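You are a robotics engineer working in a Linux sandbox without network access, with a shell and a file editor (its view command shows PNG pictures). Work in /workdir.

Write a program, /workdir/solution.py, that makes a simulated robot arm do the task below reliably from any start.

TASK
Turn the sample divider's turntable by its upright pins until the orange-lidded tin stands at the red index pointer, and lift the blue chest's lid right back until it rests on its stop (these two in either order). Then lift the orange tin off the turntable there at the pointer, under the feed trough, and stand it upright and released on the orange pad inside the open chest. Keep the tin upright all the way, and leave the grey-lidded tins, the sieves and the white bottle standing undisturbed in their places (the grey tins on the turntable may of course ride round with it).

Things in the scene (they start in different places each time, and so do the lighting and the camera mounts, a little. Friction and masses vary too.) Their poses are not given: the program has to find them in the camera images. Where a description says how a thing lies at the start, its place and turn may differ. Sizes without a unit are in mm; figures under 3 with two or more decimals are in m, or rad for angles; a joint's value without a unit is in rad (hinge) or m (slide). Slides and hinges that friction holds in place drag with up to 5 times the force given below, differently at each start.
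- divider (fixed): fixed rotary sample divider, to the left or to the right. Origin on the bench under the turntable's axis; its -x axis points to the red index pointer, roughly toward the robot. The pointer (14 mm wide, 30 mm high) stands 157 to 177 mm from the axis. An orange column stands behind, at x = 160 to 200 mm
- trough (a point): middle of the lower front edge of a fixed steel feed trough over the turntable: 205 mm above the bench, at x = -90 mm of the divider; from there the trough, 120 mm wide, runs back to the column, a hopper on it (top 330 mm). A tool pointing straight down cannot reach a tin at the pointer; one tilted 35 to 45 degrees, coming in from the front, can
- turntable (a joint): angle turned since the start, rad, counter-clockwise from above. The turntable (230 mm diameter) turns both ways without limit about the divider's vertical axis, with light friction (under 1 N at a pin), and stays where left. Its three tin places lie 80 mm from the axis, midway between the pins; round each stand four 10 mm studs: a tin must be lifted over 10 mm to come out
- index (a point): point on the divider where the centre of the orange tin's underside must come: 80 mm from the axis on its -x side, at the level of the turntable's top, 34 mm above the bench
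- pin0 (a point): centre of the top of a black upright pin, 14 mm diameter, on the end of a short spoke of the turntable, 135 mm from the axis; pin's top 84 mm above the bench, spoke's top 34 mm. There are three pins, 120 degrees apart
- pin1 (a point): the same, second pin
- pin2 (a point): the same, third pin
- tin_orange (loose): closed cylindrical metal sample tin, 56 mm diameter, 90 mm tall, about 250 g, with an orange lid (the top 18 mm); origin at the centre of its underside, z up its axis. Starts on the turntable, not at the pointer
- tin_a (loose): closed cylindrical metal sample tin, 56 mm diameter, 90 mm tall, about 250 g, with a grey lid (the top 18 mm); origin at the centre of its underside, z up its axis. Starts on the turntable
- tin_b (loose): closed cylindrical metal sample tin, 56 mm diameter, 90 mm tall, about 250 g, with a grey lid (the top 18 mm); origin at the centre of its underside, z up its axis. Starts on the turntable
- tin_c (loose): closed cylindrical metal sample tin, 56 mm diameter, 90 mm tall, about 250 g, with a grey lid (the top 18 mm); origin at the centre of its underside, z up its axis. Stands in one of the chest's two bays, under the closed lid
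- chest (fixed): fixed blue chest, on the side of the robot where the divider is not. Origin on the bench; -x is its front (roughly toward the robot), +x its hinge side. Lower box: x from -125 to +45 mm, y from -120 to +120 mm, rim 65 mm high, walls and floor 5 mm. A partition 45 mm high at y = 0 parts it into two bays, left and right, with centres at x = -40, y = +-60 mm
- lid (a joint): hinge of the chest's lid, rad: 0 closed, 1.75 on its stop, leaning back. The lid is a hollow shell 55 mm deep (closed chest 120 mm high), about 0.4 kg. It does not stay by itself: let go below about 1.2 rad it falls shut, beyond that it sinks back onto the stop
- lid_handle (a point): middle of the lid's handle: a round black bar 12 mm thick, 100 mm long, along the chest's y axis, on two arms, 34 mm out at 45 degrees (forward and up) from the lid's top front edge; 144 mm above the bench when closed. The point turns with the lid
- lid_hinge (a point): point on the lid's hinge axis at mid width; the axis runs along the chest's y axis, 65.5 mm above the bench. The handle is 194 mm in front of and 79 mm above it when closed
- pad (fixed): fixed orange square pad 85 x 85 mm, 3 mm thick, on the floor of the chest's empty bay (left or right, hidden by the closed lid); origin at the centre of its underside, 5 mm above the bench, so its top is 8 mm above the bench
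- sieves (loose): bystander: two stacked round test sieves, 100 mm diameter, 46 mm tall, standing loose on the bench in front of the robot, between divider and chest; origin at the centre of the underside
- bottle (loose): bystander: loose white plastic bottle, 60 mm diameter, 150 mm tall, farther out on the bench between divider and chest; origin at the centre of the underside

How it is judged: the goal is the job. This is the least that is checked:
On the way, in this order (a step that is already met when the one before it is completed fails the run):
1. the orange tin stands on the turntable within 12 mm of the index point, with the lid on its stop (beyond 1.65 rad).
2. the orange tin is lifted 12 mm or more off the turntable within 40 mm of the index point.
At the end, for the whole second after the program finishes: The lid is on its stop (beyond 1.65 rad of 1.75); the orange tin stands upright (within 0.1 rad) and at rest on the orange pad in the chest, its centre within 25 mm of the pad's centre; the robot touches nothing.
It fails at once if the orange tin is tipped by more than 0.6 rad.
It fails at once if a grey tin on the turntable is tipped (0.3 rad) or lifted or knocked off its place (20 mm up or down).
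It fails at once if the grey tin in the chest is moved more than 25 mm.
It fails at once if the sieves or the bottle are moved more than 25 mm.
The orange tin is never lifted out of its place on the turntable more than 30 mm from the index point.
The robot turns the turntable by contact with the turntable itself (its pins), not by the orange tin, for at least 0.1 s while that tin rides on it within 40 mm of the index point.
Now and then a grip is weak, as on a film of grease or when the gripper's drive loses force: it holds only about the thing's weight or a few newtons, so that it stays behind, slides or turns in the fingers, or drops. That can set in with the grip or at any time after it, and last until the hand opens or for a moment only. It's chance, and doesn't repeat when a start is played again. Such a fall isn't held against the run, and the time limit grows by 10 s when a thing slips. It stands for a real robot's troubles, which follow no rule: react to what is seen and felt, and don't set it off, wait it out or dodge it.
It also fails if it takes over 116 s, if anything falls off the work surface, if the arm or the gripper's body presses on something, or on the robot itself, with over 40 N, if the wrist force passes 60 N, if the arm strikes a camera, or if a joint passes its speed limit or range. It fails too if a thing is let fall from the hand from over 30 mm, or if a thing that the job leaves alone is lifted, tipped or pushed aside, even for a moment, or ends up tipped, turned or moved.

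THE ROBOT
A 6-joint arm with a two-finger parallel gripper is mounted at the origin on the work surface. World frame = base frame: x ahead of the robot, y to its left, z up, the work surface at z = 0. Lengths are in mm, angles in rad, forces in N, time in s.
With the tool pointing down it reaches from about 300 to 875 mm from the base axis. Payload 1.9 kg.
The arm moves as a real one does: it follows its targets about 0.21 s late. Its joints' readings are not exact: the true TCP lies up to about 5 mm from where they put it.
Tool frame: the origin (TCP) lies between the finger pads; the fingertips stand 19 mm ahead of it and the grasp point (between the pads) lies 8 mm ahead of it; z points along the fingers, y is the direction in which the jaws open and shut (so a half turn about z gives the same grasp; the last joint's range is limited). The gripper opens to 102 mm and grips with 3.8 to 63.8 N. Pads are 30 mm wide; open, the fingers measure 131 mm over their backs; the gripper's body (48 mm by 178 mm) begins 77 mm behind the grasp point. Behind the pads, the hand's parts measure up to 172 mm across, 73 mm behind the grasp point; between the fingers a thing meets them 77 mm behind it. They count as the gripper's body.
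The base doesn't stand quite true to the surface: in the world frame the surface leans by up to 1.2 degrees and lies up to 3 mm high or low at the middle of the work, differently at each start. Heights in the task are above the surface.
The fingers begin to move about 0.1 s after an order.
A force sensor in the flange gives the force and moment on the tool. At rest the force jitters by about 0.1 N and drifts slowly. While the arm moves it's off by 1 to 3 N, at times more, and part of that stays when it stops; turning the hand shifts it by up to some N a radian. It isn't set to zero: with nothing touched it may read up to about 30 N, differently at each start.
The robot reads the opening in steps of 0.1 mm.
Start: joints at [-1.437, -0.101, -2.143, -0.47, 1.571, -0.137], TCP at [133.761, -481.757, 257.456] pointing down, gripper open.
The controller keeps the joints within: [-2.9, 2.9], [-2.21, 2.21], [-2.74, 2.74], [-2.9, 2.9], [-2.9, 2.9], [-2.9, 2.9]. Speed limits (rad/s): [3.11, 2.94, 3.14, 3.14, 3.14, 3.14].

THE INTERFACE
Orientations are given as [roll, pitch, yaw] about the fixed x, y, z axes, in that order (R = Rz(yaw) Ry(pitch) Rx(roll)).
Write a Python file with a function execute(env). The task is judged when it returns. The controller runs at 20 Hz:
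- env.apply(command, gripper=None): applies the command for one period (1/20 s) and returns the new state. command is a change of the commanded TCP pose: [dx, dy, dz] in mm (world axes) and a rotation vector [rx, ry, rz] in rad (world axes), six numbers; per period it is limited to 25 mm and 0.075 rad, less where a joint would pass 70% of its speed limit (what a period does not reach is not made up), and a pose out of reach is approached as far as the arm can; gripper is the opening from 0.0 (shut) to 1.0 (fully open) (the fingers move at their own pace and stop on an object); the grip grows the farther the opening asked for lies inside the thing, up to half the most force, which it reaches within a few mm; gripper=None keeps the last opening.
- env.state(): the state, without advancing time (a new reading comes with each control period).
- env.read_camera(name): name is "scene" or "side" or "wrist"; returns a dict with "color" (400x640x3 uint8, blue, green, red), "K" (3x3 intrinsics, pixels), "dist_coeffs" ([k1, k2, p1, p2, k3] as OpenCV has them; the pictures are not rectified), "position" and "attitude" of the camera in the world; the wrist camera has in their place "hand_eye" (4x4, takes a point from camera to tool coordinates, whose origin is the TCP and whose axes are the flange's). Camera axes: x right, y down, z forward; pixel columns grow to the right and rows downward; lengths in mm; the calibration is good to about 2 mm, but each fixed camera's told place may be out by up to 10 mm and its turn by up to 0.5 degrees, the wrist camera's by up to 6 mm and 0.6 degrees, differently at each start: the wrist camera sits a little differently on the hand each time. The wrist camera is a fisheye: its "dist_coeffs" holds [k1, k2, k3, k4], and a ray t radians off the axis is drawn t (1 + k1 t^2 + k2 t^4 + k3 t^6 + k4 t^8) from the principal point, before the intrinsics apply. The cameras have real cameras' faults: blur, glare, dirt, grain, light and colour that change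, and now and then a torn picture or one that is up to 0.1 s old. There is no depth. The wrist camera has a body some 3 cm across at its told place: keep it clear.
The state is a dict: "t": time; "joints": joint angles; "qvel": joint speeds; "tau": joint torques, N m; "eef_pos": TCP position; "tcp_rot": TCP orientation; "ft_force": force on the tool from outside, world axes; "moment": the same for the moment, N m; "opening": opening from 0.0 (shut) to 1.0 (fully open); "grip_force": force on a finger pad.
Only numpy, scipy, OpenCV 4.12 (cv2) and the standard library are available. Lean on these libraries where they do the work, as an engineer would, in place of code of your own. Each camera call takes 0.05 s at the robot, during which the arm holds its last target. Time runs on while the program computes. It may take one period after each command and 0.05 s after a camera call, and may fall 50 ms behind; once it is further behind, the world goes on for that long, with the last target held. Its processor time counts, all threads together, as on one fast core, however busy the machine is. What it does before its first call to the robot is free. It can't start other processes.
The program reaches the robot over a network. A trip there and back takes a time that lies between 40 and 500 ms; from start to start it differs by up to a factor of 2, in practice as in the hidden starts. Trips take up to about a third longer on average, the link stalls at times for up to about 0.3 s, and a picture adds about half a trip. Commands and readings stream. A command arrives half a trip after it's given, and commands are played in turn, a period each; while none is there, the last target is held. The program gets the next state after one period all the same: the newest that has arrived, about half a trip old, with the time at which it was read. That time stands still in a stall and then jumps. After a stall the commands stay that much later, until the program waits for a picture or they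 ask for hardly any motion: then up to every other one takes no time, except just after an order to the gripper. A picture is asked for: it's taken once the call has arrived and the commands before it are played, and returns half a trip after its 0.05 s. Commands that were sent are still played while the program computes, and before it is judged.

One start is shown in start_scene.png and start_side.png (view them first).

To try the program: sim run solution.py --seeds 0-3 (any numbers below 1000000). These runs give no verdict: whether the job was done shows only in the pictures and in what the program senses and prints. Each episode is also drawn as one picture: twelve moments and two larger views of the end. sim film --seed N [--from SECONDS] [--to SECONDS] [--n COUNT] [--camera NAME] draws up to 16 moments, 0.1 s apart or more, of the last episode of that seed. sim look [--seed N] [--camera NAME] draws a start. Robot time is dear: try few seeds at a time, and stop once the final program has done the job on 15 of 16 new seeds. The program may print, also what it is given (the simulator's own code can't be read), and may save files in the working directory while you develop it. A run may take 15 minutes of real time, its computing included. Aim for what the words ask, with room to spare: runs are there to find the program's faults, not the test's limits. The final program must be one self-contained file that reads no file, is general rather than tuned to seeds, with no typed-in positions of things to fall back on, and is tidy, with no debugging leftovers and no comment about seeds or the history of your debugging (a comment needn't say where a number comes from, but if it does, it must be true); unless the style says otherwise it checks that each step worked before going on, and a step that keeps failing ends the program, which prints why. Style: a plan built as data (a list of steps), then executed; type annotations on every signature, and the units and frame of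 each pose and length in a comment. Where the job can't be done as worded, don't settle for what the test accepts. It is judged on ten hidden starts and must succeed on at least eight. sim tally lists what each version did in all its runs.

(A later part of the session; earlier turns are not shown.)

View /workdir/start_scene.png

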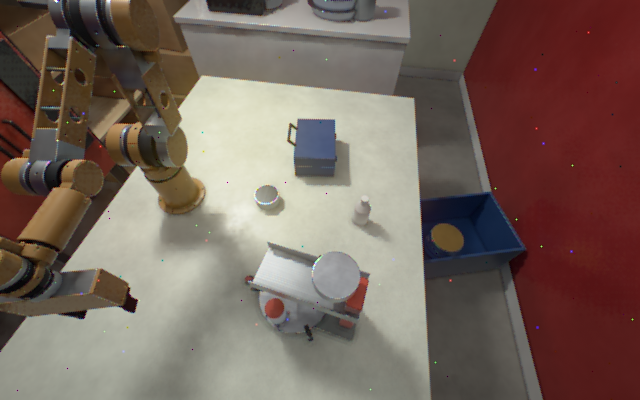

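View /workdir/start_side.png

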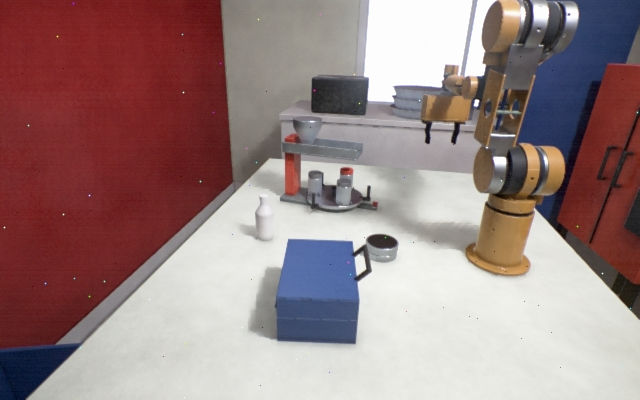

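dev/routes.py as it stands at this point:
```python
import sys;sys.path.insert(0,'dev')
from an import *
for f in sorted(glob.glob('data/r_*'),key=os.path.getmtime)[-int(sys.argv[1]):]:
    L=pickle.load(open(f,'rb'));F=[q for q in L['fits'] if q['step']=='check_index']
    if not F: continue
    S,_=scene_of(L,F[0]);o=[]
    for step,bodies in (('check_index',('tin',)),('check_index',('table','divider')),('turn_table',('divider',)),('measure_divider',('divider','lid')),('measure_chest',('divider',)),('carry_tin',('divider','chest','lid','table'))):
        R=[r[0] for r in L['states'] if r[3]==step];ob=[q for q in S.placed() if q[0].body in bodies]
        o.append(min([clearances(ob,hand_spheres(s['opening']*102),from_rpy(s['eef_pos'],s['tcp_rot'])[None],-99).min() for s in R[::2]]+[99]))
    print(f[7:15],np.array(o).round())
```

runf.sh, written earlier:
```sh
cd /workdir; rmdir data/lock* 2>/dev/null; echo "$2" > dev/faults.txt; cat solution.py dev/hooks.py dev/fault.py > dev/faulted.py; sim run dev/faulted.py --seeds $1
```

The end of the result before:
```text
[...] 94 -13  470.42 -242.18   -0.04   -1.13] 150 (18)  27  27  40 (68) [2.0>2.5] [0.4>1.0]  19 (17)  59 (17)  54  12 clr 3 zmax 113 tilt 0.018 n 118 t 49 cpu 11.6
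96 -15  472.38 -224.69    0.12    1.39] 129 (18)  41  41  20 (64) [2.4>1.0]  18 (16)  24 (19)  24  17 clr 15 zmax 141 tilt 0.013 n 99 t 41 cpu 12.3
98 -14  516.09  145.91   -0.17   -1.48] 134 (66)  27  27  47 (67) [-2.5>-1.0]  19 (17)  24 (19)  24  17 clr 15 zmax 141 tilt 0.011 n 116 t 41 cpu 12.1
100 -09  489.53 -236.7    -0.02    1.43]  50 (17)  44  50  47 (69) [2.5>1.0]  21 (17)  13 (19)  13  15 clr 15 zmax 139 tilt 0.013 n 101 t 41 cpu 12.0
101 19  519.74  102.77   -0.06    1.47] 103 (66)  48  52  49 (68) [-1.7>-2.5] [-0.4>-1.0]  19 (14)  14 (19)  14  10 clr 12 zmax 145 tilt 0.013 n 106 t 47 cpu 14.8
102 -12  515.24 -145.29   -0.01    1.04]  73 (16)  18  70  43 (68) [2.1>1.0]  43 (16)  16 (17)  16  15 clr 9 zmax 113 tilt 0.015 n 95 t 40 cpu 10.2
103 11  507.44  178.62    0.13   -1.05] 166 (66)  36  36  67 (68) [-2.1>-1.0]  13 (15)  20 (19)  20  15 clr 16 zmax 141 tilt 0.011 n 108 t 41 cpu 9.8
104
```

```bash
cd /workdir; bash dev/runf.sh 15 "[('set_tin_down',42,30)]"; bash dev/runf.sh 17 "[('grasp_tin',62,14)]"; python3 dev/routes.py 2
```

```bash
cd /workdir; awk 'length>120{print FILENAME": "FNR": "length}' solution.py; sed -n '/^# -* routes/,$p' solution.py
```

```text
seed 15: ran (66.72 s, 3.48 s of it while the program computed)
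  peaks (forces smoothed over 0.04 s; joint_speed as a share of its limit): {'wrist_N': 7.83, 'joint_speed': 0.41}
  printed:
    fault ('set_tin_down', 42, 30)
    65.2 s: done; the tin stands on the pad.
    /workdir/data/r_22170795.pkl find_fixt 0 measure_c 2 open_lid 6 check_lid 20 find_pad 24 measure_d 25 turn_tabl 29 check_ind 40 grasp_tin 44 carry_tin 50 set_tin_d 56 check_tin 64
seed 15 drawn, picture: /workdir/pics/film_38_15.png
1 run
seed 17: stopped at 38.07 s: the arm or the gripper's body pressed on something with over 40 N (arm forearm on divider_c8) (38.07 s, 2.86 s of it while the program computed)
  peaks (forces smoothed over 0.04 s; joint_speed as a share of its limit): {'wrist_N': 5.14, 'joint_speed': 0.41}
  printed:
    fault ('grasp_tin', 62, 14)
    /workdir/data/r_22178639.pkl find_fixt 0 measure_c 2 open_lid 6 check_lid 20 find_pad 24 measure_d 25 turn_tabl 29
seed 17 drawn, picture: /workdir/pics/film_39_17.png
1 run
22170795 [19. 14. 25. 62. 99. 14.]
```

```text
solution.py: 101: 129
solution.py: 411: 121
solution.py: 457: 122
solution.py: 498: 122
solution.py: 532: 123
solution.py: 608: 121
solution.py: 618: 124
solution.py: 630: 121
solution.py: 661: 121
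solution.py: 679: 121
solution.py: 793: 121
# ---------------------------------------------------------------------------- routes

ROUTE_MARGIN = 20.0   # mm sought between the hand and anything else
ROUTE_SLACK = 18.0    # mm sought to the arm's limits
TIN_SPHERES = lattice([0], [0], [18, 45, 72], [30])  # x, y, z, radius: mm, tin frame


def clearances(obstacles: list[tuple[Solid, Pose]], spheres: Array, poses: Array, floor: float) -> Array:
    """Per TCP pose (mm, world) and sphere (mm, tool frame), the gap (mm) to the obstacles or the floor (mm, world z)."""
    centres = spheres[:, :3] @ poses[:, :3, :3].transpose(0, 2, 1) + poses[:, None, :3, 3]
    return np.minimum(distance_to(obstacles, centres), centres[..., 2] - floor) - spheres[:, 3]


def merits(options: Sequence[Sequence[Pose]], room: Array | float) -> Array:
    """Per run of TCP poses (mm, world), the lesser of its slack and its room (mm), counted up to what is sought."""
    slack = np.array([inverse(np.array(poses))[1].min() for poses in options])
    return np.minimum(np.minimum(slack, room), ROUTE_SLACK)


def best_of(options: Sequence[Sequence[Pose]], room: Array | float = np.inf) -> int:
    """Index of the first run of TCP poses (mm, world) with enough slack and room (mm), else of the best."""
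    merit = merits(options, room)
    require(merit.max() > 3, "no pose for it is both reachable and clear")
    return int(np.argmax(merit))


def plan_route(obstacles: list[tuple[Solid, Pose]], spheres: Array, start: Pose, goal: Pose, climb_cost: float) -> Array:
    """A clear, reachable path between TCP poses (mm, world): an arc round the base, bent by a spline as needed."""
    count = 36
    share = np.linspace(0, 1, count)
    arc = line(start, goal, count)
    ends = np.array([complex(*start[:2, 3]), complex(*goal[:2, 3])])
    around = np.interp(share, [0, 1], np.abs(ends)) * np.exp(1j * np.interp(share, [0, 1], np.angle(ends)))
    arc[:, 0, 3], arc[:, 1, 3] = around.real, around.imag
    basis = BSpline.design_matrix(share, np.r_[0, 0, 0, np.linspace(0, 1, 5), 1, 1, 1], 3).toarray()[:, 1:-1]
    lever = 150.0  # mm that count as much as one rad of heading

    def bent(bends: Array) -> Array:
        """The arc with its control points moved by rows of x, y, z and heading times lever (mm, world)."""
        change, poses = basis @ bends.reshape(-1, 4), arc.copy()
        poses[:, :3, 3] += change[:, :3]
        poses[:, :3, :3] = Rotation.from_euler("z", change[:, 3:] / lever).as_matrix() @ arc[:, :3, :3]
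        return poses

    def costs(bends: Array) -> Array:
        """Missing clearance and slack, and the detour (mm)."""
        poses = bent(bends)
        detour = np.diff(basis @ bends.reshape(-1, 4), axis=0) * [1, 1, climb_cost, 1]
        return np.r_[np.maximum(ROUTE_MARGIN - clearances(obstacles, spheres, poses, SIEVES_TOP), 0).ravel(),
                     np.maximum(ROUTE_SLACK - inverse(poses)[1], 0), 0.25 * detour.ravel()]

    for first_guess in ([0, 0, 0, 0], [-60, 0, 0, 0], [-40, 0, 120, 0]):  # mm, world
        bends = np.tile(np.array(first_guess, float), basis.shape[1])
        if costs(bends).any():
            bends = least_squares(costs, bends, x_scale=30, ftol=0.02, max_nfev=20).x
        poses = bent(bends)
        gaps = clearances(obstacles, spheres, poses, SIEVES_TOP).min(1)
        if gaps.min() > min(ROUTE_MARGIN / 2, gaps[0] - 3, gaps[-1] - 3) and reachable(poses[1:]):
            return poses
    raise Setback("there is no clear route")


# ---------------------------------------------------------------------------- the job

TRAVEL_SPEED, CARRY_SPEED, WORK_SPEED, ARC_SPEED, NEAR_SPEED = 380.0, 170.0, 110.0, 80.0, 60.0  # mm/s
LEAST_TRAVEL_TIME = 1.3     # s; short routes are taken slowly, or smoothing would cut their bends
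STANDOFF = 55.0             # mm back along the tool's z from which a thing is approached
WIDE = 94.0                 # mm between the pads on the way to the tin
NARROW = 48.0               # mm between the pads on the way to a pin or the handle
PLAY = 3.0                  # mm left round a pin or the handle, so that it can turn and slide
HANDLE_DEPTH = 5.0          # mm along the tool's z at which the bar is held
PIN_GRIP_HEIGHT = 68.0      # mm above the bench
PIN_LIFT = 45.0             # mm straight up from there that clear the pin
COMFORT = 10.0              # mm of slack and room below which a shorter stroke is preferred
INDEX_TOLERANCE = 0.06      # rad of the turntable
TIN_TILT = 0.7              # rad of the tool toward the tin
TIN_GRIP_HEIGHT = 66.0      # mm, tin frame
TIN_LIFT = 22.0             # mm straight up from where the tin stands
CARRY_HEIGHT = 92.0         # mm from the bench to the tin's underside
RELEASE_OPENING = 72.0      # mm between the pads inside a bay
SLIDE_NOISE = 3.0           # mm of apparent slide in the fingers that is ignored
MOST_SLIDE = 6.0            # mm of slide on lifting beyond which the tin is grasped again
CREEP_STEP = 0.2            # mm per period while feeling for a surface
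TOUCH_FORCE = 1.5           # N of support that shows the tin has landed
FIRM_GRIP = 15.0            # N on a pad
PAD_TOLERANCE = 15.0        # mm from the pad's centre
GOOD_MATCH = 0.45           # share of a body's edges that must be found where it is expected
SURE_MATCH = 0.7            # likewise, for a tin that has been loose


def standoff(pose: Pose) -> Pose:
    """The TCP pose (mm, world) from which this one is approached."""
    return pose @ shift(z=-STANDOFF)


class Job:
    """The robot, the estimate and the moves that the steps share."""

    def __init__(self, env: Any) -> None:
        self.env, self.arm, self.scene = env, Arm(env), Scene()
        self.pad = np.eye(4)     # centre of the pad's top: mm, chest frame
        self.held = np.eye(4)    # the tin while it is in the hand: mm, tool frame
        self.last_seen: Array | None = None  # the tin's foot (mm, world) while the hand has it or has lost it

    def photograph(self, camera: str) -> Picture:
        """A picture taken with the arm at rest."""
        if camera == "wrist":
            self.arm.settle()
        shots = [self.env.read_camera(camera) for _ in range(3)]
        self.arm.state = self.env.state()
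        return Picture(shots, self.arm.measured(), self.arm.opening)

    def adopt(self, picture: Picture, body: str, reaches: Sequence[float] = NEAR_SEARCH,
              least: float = GOOD_MATCH) -> bool:
        """Fit the estimate to a picture; keep the result if at least this share of the body's edges match."""
        trial = copy.deepcopy(self.scene)
        found = trial.fit(picture, reaches)[body] > least
        if found:
            self.scene = trial
        return found

    def look(self, body: str, reaches: Sequence[float] = NEAR_SEARCH) -> None:
        """Refine the estimate with the wrist camera, which must show the named body; a second try searches wider."""
        require(self.adopt(self.photograph("wrist"), body, reaches)
                or self.adopt(self.photograph("wrist"), body, WIDE_SEARCH),
                f"the wrist camera does not show the {body} where it is expected")

    def travel(self, goal: Pose) -> None:
        """Take the empty hand to a TCP pose (mm, world) by a clear route."""
        spheres = hand_spheres(self.arm.opening, self.arm.ordered)  # the jaws may still be moving
        route = plan_route(self.scene.placed(), spheres, self.arm.target, goal, 1.0)
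        length = np.linalg.norm(np.diff(route[:, :3, 3], axis=0), axis=1).sum()
        self.arm.follow(route, np.clip(length / LEAST_TRAVEL_TIME, NEAR_SPEED, TRAVEL_SPEED))

    def let_go(self, opening: float, away: Pose) -> None:
        """Open the jaws (mm) and withdraw to a TCP pose (mm, world)."""
        self.arm.work_jaws(opening)
        self.arm.move(away, WORK_SPEED)

    def overview(self, body: str, x: float, y: float, z: float, heading: float) -> Pose:
        """A reachable TCP pose (mm, world) for looking down from a position (mm) and heading (rad) in a body's frame."""
        options = np.array([self.scene[body] @ shift(x, y, z + rise) @ pointing(tilt, heading)
                            for rise, tilt in lattice([0, 60, 120], [0.3, 0.15, 0])])
        room = clearances(self.scene.placed(), hand_spheres(JAWS), options, 0).min(1)
        return options[best_of(options[:, None], room)]

    def chest_view(self) -> Pose:
        """The TCP pose (mm, world) from which the wrist camera sees the whole chest."""
        return self.overview("chest", -135, 0, 235, 0)

    def handle_path(self) -> list[Pose]:
        """TCP poses (mm, world): a standoff, the handle's arc from shut to just short of the stop, a standoff."""
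        chest, angles = self.scene["chest"], np.linspace(0, LID_STOP - 0.03, 30)
        bars = [chest @ shift(*to_parent(HINGE @ turn(y=angle), HANDLE[:3, 3])) for angle in angles]
        outward = np.sign(chest[1, 3])
        options = []
        for most, lean, least in lattice([0.75, 0.65, 0.55, 0.4], [0, 0.25, 0.45, 0.6], [-0.17, -0.08, 0]):
            # Pads nearly square to the bar's motion let it slide instead of wedging against the hinge.
            tilts = np.clip(0.95 - angles, least, most)
            leans = lean * (1 - angles / angles[-1])  # rad sideways, which keeps the wrist off the base
            arc = [bar @ pointing(tilt) @ turn(z=-outward * np.pi / 2) @ turn(y=-side) @ shift(z=-HANDLE_DEPTH)
                   for bar, tilt, side in zip(bars, tilts, leans)]
            options.append([standoff(arc[0]), *arc, standoff(arc[-1])])
        return options[best_of(options)]

    def pin_paths(self, first: float, last: float) -> tuple[list[list[Pose]], Array]:
        """Ways to lead a pin between two angles (rad) from the pointer, and the room (mm) that each leaves.

        A way is a list of TCP poses (mm, world): a standoff, the arc, a standoff.
        """
        divider, angles = self.scene["divider"], np.linspace(first, last, 16)
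        pins = [divider @ turn(z=angle) @ shift(-PIN_CIRCLE, 0, PIN_GRIP_HEIGHT) for angle in angles]
        options = []
        skews = [0, 0.3, -0.3, 0.6, -0.6, 0.85, -0.85]  # rad between the tool's heading and the spoke
        choices = lattice([0.55, 0.45, 0.7], skews, skews)
        for tilt, first_skew, last_skew in choices:
            arc = [pin @ pointing(tilt, skew) @ shift(z=-GRASP_POINT)
                   for pin, skew in zip(pins, np.linspace(first_skew, last_skew, len(pins)))]
            options.append([shift(z=PIN_LIFT) @ arc[0], *arc, shift(z=PIN_LIFT) @ arc[-1]])
        obstacles = [(solid, pose) for solid, pose in self.scene.placed() if solid.body not in ("table", "tin")]
        tins = rod("divider", shift(), TIN_RADIUS - SEAT[0, 3], (0, TABLE_TOP + TIN_HEIGHT))  # wherever they ride
        obstacles.append((tins, divider @ tins.place))
        room = [clearances(obstacles, BODY_SPHERES, np.array(poses), 0).min() for poses in options]
        askew = np.abs(choices[:, 1:]).max(1)  # skewed pads wedge the pin, so skew counts as lost room
        return options, np.minimum(room, ROUTE_SLACK) - 12 * askew

    def pin_path(self, first: float, last: float) -> list[Pose]:
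        """The best of those ways."""
        options, room = self.pin_paths(first, last)
        return options[best_of(options, room)]

    def choose_stroke(self) -> tuple[float, float]:
        """The longest comfortable stroke: its pin's angle from the tin, and from the pointer at the end (rad)."""
        angle = wrap(self.scene.x[TABLE])
        inner = np.sign(self.scene["divider"][1, 3])  # the sign of pin angles on the side toward the chest
        strokes = []
        for ahead, outer_end, inner_end in lattice(np.array([0.5, 1.5, 2.5]) * THIRD, [-1.1, -2.45], [1.1, 0.35]):
            first = wrap(angle + ahead)
            last = inner * np.clip(inner * (first - angle), outer_end, inner_end)
            gain = round((first - last) * np.sign(angle), 3)  # rad that it brings the tin nearer
            if -2.6 < inner * first < 1.2 and min(abs(angle), 0.3) - 0.01 < gain < abs(angle) + 0.01:
                strokes.append((-gain, max(abs(first), abs(last)), ahead, first, last))
        require(bool(strokes), "no pin is within reach")
        tried = {}
        for _, _, ahead, first, last in sorted(set(strokes)):
            tried[ahead, last] = merits(*self.pin_paths(first, last)).max()
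            if tried[ahead, last] > COMFORT:
                break
        return max(tried, key=tried.get)

    def tin_grasp(self) -> tuple[Pose, float]:
        """A clear TCP pose (mm, world) for grasping the standing tin, and the jaw opening (mm) to come with."""
        tin, obstacles = self.scene["tin"], self.scene.placed(without="tin")
        fixtures = [self.scene["divider"], self.scene["chest"]]
        centre = fixtures[np.argmin([np.linalg.norm((frame - tin)[:2, 3]) for frame in fixtures])]
        centre[:3, 3] = to_parent(tin, [0, 0, TIN_GRIP_HEIGHT])
        choices = lattice([0, 0.3, -0.3, 0.6, -0.6, 1, -1, 1.5, -1.5], [TIN_TILT, 0.5, 0.3], [WIDE, RELEASE_OPENING])
        grasps = [centre @ pointing(tilt, heading) @ shift(z=-GRASP_POINT) for heading, tilt, _ in choices]
        sweeps = [np.array([*line(standoff(grasp), grasp, 4), shift(z=TIN_LIFT) @ grasp]) for grasp in grasps]
        room = [clearances(obstacles, hand_spheres(opening), sweep, 0).min() + 10  # the spheres are oversize
                for sweep, opening in zip(sweeps, choices[:, 2])]
        best = best_of(sweeps, np.array(room))
        return grasps[best], choices[best, 2]

    def holds_tin(self) -> bool:
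        """Whether the hand is shut on the tin."""
        return self.scene.tin_on == "tool" and abs(self.arm.opening - 2 * TIN_RADIUS) < 4

    def watch_grip(self) -> None:
        """Note where the held tin is, and stop the move if it has left the fingers."""
        require(self.holds_tin(), "the tin has slipped out of the fingers")
        self.last_seen = (self.arm.measured() @ self.held)[:3, 3]

    def knows_tin(self) -> bool:
        """Whether the tin is in the hand or has been seen standing since the hand last went for it."""
        return self.last_seen is None or self.holds_tin()

    def tin_is_placed(self) -> bool:
        """Whether the tin is known to stand upright near the middle of the pad."""
        tin = np.linalg.inv(self.scene["chest"] @ self.pad) @ self.scene["tin"]  # mm from the pad's top, chest axes
        return self.last_seen is None and np.linalg.norm(tin[:3, 3]) < PAD_TOLERANCE and tin[2, 2] > np.cos(0.08)

    def lid_is_open(self) -> bool:
        """Whether the lid is believed to rest on its stop."""
        return self.scene.x[LID] > LID_STOP - 0.07

    def release_tin(self) -> None:
        """Open the jaws and draw the hand back, or else up, from where the tin is or was."""
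        here = self.arm.target
        self.let_go(RELEASE_OPENING, next((away for away in (standoff(here), shift(z=STANDOFF) @ here)
                                           if reachable(line(here, away)[1:])), here))

    def measure_hold(self) -> float:
        """Measure how the tin sits in the hand; returns how far (mm) it has slid down since last measured."""
        self.watch_grip()
        self.scene.expect_tin("tool", self.held, [1.5, 1, 15, 0.005, 0.01])
        self.look("tin", WIDE_SEARCH)
        self.watch_grip()
        slide = -self.scene.x[TIN][2] if self.scene.x[TIN][2] < -SLIDE_NOISE else 0.0
        self.held = self.held @ shift(z=-slide)
        return slide

    def tool_for_tin(self, place: Pose) -> Pose:
        """The TCP pose (mm, world) that puts the held tin at a place (mm, world)."""
        return place @ np.linalg.inv(self.held)

    def feel_down(self, depth: float) -> None:
        """Creep down until something takes the tin's weight, by no more than a depth (mm)."""
        self.arm.settle()
        hanging = self.arm.state["ft_force"][2]
        for _ in range(int(depth / CREEP_STEP)):
            self.arm.send(shift(z=-CREEP_STEP) @ self.arm.target)
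            self.watch_grip()
            if self.arm.state["ft_force"][2] - hanging > TOUCH_FORCE:
                self.arm.send(shift(z=4 * CREEP_STEP) @ self.arm.target)  # what the arm's lag would add
                return


def find_fixtures(job: Job) -> None:
    """Find the chest, the divider and the turntable's angle with the fixed cameras."""
    pictures = [job.photograph(camera) for camera in ("scene", "side")]
    chest, best = search_chest(pictures), 0.0
    for divider in search_divider(pictures):
        scene = Scene()
        scene.x[LAYOUT] = np.r_[chest, divider]
        matches = [scene.fit(picture, NEAR_SEARCH) for picture in pictures]
        shares = [np.mean([match[body] for match in matches]) for body in ("lid", "divider", "table")]
        if min(shares) > GOOD_MATCH and max(match["tin"] for match in matches) > GOOD_MATCH and sum(shares) > best:
            job.scene, best = scene, sum(shares)
    require(best > 0, "the fixed cameras do not show the chest, the divider and the orange tin")


def measure_chest(job: Job) -> None:
    """Measure the shut chest afresh from above."""
    job.arm.set_jaws(JAWS)
    job.travel(job.chest_view())
    picture = job.photograph("wrist")
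    job.scene.expect(CHEST, refine_chest([picture], job.scene.x[CHEST], 0.25), [10, 10, 0.05])
    require(job.adopt(picture, "lid"), "the wrist camera does not show the shut chest")


def open_lid(job: Job) -> None:
    """Take the handle between the pads and lead it back to the stop."""
    job.arm.set_jaws(NARROW)
    job.travel(job.handle_path()[0])
    job.look("lid")
    path = job.handle_path()[1:-1]
    job.arm.move(path[0], NEAR_SPEED)
    job.arm.settle()
    try:
        job.arm.work_jaws(HANDLE_WIDTH + PLAY)
        job.arm.follow(path, ARC_SPEED)
        job.arm.settle()
        job.scene.expect(LID, LID_STOP, 0.05)
    finally:
        job.let_go(NARROW, standoff(job.arm.target))


def check_lid(job: Job) -> None:
    """See whether the lid rests on its stop or has fallen shut."""
    job.arm.set_jaws(JAWS)
    job.travel(job.chest_view())
    picture = job.photograph("wrist")
    if not job.adopt(picture, "lid"):
        job.scene.expect(LID, 0.0, 1e-3)
        if not job.adopt(picture, "lid"):
            job.scene.expect(LID, LID_STOP, 0.05)
            raise Setback("the lid is seen neither open nor shut")
    require(job.lid_is_open(), "the lid is not on its stop")


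def find_pad(job: Job) -> None:
    """See which bay holds the orange pad."""
    picture, sides = job.photograph("wrist"), (-1, 1)
    orange = []
    for side in sides:
        probes = lattice([-25, 0, 25], [-25, 0, 25], [0]) + [BAY_X, side * BAY_Y, PAD_TOP]  # mm, chest frame
        orange.append(np.median(sample(picture.hues["orange"],
                                       picture.project(to_parent(job.scene["chest"], probes), picture.pose))))
    require(max(orange) > max(min(orange), 0) + 0.15, "neither bay shows the pad")
    side = sides[np.argmax(orange)]
    job.pad = shift(BAY_X, side * BAY_Y, PAD_TOP)
    job.scene.solids = build_model() + chest_contents(side)
    require(job.adopt(picture, "chest"), "the open chest does not match its model")


def measure_divider(job: Job) -> None:
    """Measure the divider and the turntable's angle from the front quarter that faces the chest."""
    side = -np.sign(job.scene["divider"][1, 3])
    job.arm.set_jaws(JAWS)
    job.travel(job.overview("divider", -110, side * 160, 220, -side * 0.8))
    picture = job.photograph("wrist")
    job.scene.expect(TABLE, job.scene.x[TABLE], 0.1)
    if not job.adopt(picture, "table"):
        pictures = [picture, job.photograph("scene"), job.photograph("side")]
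        job.scene.expect(TABLE, TABLE_ANGLES[np.argmax(table_evidence(pictures, job.scene.x[None, DIVIDER]))], 0.1)
        job.look("table")


def turn_table(job: Job) -> None:
    """Bring the orange tin to the pointer by leading pins round between the pads."""
    for _ in range(4):
        if abs(wrap(job.scene.x[TABLE])) < INDEX_TOLERANCE:
            return
        ahead, last = job.choose_stroke()
        beyond = -np.sign(wrap(job.scene.x[TABLE])) * PLAY / 2 / PIN_CIRCLE  # rad by which the pin trails the hand
        job.arm.set_jaws(NARROW)
        job.travel(job.pin_path(wrap(job.scene.x[TABLE] + ahead), last + beyond)[0])
        job.look("table")
        path = job.pin_path(wrap(job.scene.x[TABLE] + ahead), last + beyond)[1:-1]
        job.arm.move(path[0], NEAR_SPEED)
        job.arm.settle()
        try:
            job.arm.work_jaws(PIN_WIDTH + PLAY)
            job.arm.follow(path, ARC_SPEED)
            job.arm.settle()
            job.scene.expect(TABLE, wrap(last - ahead), 0.05)
        finally:
            job.let_go(NARROW, shift(z=PIN_LIFT) @ job.arm.target)


def check_index(job: Job) -> None:
    """Look at the orange tin from the front, to see that it stands at the pointer."""
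    job.arm.set_jaws(WIDE)
    job.travel(standoff(job.tin_grasp()[0]))
    job.look("tin")
    require(abs(wrap(job.scene.x[TABLE])) < INDEX_TOLERANCE, "the tin is not at the pointer")


def find_tin(job: Job) -> None:
    """After a slip or a bad placing, find where the tin stands."""
    x, y, z = to_local(job.scene["bench"], job.last_seen)  # mm, bench frame
    job.release_tin()
    job.scene.expect_tin("bench", shift(x, y, min(z, TABLE_TOP)), [1] * 5)  # for the route to keep clear of
    close = job.photograph("wrist")
    job.arm.set_jaws(JAWS)
    job.travel(job.overview("bench", max(x - 70, 340), y - np.copysign(140, y), 275, 0))
    wide = job.photograph("wrist")
    pictures = [close, wide, job.photograph("scene"), job.photograph("side")]
    for solid, pose in job.scene.placed(without="tin"):
        if solid.colour == "orange":
            for picture in pictures:
                picture.ignore_orange(solid, pose)
    levels = to_parent(job.scene["bench"], lattice([x], [y], [0, PAD_TOP, TABLE_TOP, SIEVES_TOP]))[:, 2]
    for foot in search_tin(pictures, job.last_seen, levels):
        job.scene.expect_tin("bench", shift(*to_local(job.scene["bench"], foot)), [8, 8, 4, 0.01, 0.01])
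        if any([job.adopt(picture, "tin", least=SURE_MATCH) for picture in (wide, close)]):
            job.last_seen = None
            return
    raise Setback("the tin is not standing anywhere near where it was lost")


def grasp_tin(job: Job) -> None:
    """Close the hand on the standing tin and lift it clear; if it does not come along, stand it back."""
    arm = job.arm
    job.last_seen = job.scene["tin"][:3, 3]
    grasp, opening = job.tin_grasp()
    arm.set_jaws(opening)
    if np.linalg.norm((standoff(grasp) - arm.target)[:3, 3]) > 15:
        job.travel(standoff(grasp))
        job.look("tin")
        grasp, _ = job.tin_grasp()
    arm.move(grasp, NEAR_SPEED)
    job.look("tin")
    tool, stand = job.scene.tool, job.scene["tin"]
    tilt = np.arccos(-tool[:3, 2] @ job.scene["bench"][:3, 2])
    job.held = shift(*to_local(tool, stand[:3, 3]) * [1, 0, 1]) @ pointing(tilt).T  # the jaws centre it
    job.scene.expect_tin("tool", job.held, [1, 1, 1, 0.01, 0.01])
    arm.work_jaws(0)
    try:
        require(job.holds_tin(), "the fingers missed the tin")
        arm.move(shift(z=TIN_LIFT) @ grasp, NEAR_SPEED, job.watch_grip)
        require(job.measure_hold() < MOST_SLIDE, "the tin has slid down in the fingers")
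        require(arm.state["grip_force"] > FIRM_GRIP, "the grip is weak")
    except Setback:
        above = (arm.target @ job.held - stand)[2, 3]  # mm that the tin hangs over where it stood
        arm.move(shift(z=-max(above - 3, 0)) @ arm.target, NEAR_SPEED / 2)
        job.release_tin()
        job.scene.expect_tin("bench", np.linalg.inv(job.scene["bench"]) @ stand, [4, 4, 3, 0.02, 0.02])
        if job.adopt(job.photograph("wrist"), "tin", least=SURE_MATCH):
            job.last_seen = None
        raise


def carry_tin(job: Job) -> None:
    """Carry the tin, upright, out from under the trough and to above the pad."""
    scene, arm = job.scene, job.arm
    x, y, z = to_local(scene["divider"], (arm.target @ job.held)[:3, 3])  # mm, divider frame
    under_trough = x > -135 and abs(y) < 100
    upward = -arm.target[:3, 2] if under_trough else scene["bench"][:3, 2]
    arm.move(shift(*upward * max(CARRY_HEIGHT - z, 0) / upward[2]) @ arm.target, WORK_SPEED, job.watch_grip)
    tin = np.c_[to_parent(job.held, TIN_SPHERES[:, :3]), TIN_SPHERES[:, 3]]
    goal = job.tool_for_tin(scene["chest"] @ job.pad @ shift(z=CARRY_HEIGHT - PAD_TOP))
    route = plan_route(scene.placed(without="tin"), np.vstack([hand_spheres(arm.opening), tin]), arm.target, goal, 4.0)
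    arm.follow(route, CARRY_SPEED, job.watch_grip)


def set_tin_down(job: Job) -> None:
    """Lower the tin until the pad takes its weight, and release it."""
    for height, speed in ((16, NEAR_SPEED), (2, NEAR_SPEED / 2)):  # mm above the pad
        job.measure_hold()
        job.arm.move(job.tool_for_tin(job.scene["chest"] @ job.pad @ shift(z=height)), speed, job.watch_grip)
    job.feel_down(12)
    job.release_tin()
    job.scene.expect_tin("chest", job.pad, [8, 8, 3, 0.02, 0.02])


def check_tin(job: Job) -> None:
    """See that the tin stands upright on the pad."""
    job.look("tin")
    job.last_seen = None
    require(job.tin_is_placed(), "the tin does not stand on the middle of the pad")


# ---------------------------------------------------------------------------- the plan

@dataclass(frozen=True)
class Step:
    """One action, which raises a Setback if it does not work."""
    action: Callable[[Job], None]
    retry_from: Callable[[Job], None]              # the action to go back to after a setback
    unless: Sequence[Callable[[Job], bool]] = ()   # conditions, any of which makes the action needless
    tries: int = 3


PLAN = [
    Step(find_fixtures, retry_from=find_fixtures),
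    Step(measure_chest, retry_from=measure_chest),
    Step(open_lid, retry_from=measure_chest, unless=[Job.lid_is_open]),
    Step(check_lid, retry_from=open_lid),
    Step(find_pad, retry_from=find_pad),
    Step(measure_divider, retry_from=measure_divider),
    Step(turn_table, retry_from=measure_divider),
    Step(check_index, retry_from=measure_divider),
    Step(find_tin, retry_from=find_tin, unless=[Job.knows_tin], tries=2),
    Step(grasp_tin, retry_from=find_tin, unless=[Job.holds_tin, Job.tin_is_placed]),
    Step(carry_tin, retry_from=find_tin, unless=[Job.tin_is_placed]),
    Step(set_tin_down, retry_from=find_tin, unless=[Job.tin_is_placed]),
    Step(check_tin, retry_from=find_tin),
]


def execute(env: Any) -> None:
    """Work through the plan; a step that keeps failing ends the program."""
    job = Job(env)
    actions = [step.action for step in PLAN]
    failures = [0] * len(PLAN)
    index = 0
    while index < len(PLAN):
        step = PLAN[index]
        try:
            if not any(condition(job) for condition in step.unless):
                step.action(job)
            index += 1
        except Setback as setback:
            failures[index] += 1
            print(f"{job.arm.state['t']:.1f} s: {step.action.__name__} failed: {setback}")
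            if failures[index] >= step.tries:
                print(f"Giving up: {step.action.__name__} failed {failures[index]} times.")
                return
            index = actions.index(step.retry_from)
    print(f"{job.arm.state['t']:.1f} s: done; the tin stands on the pad.")
```

View /workdir/pics/film_39_17.png

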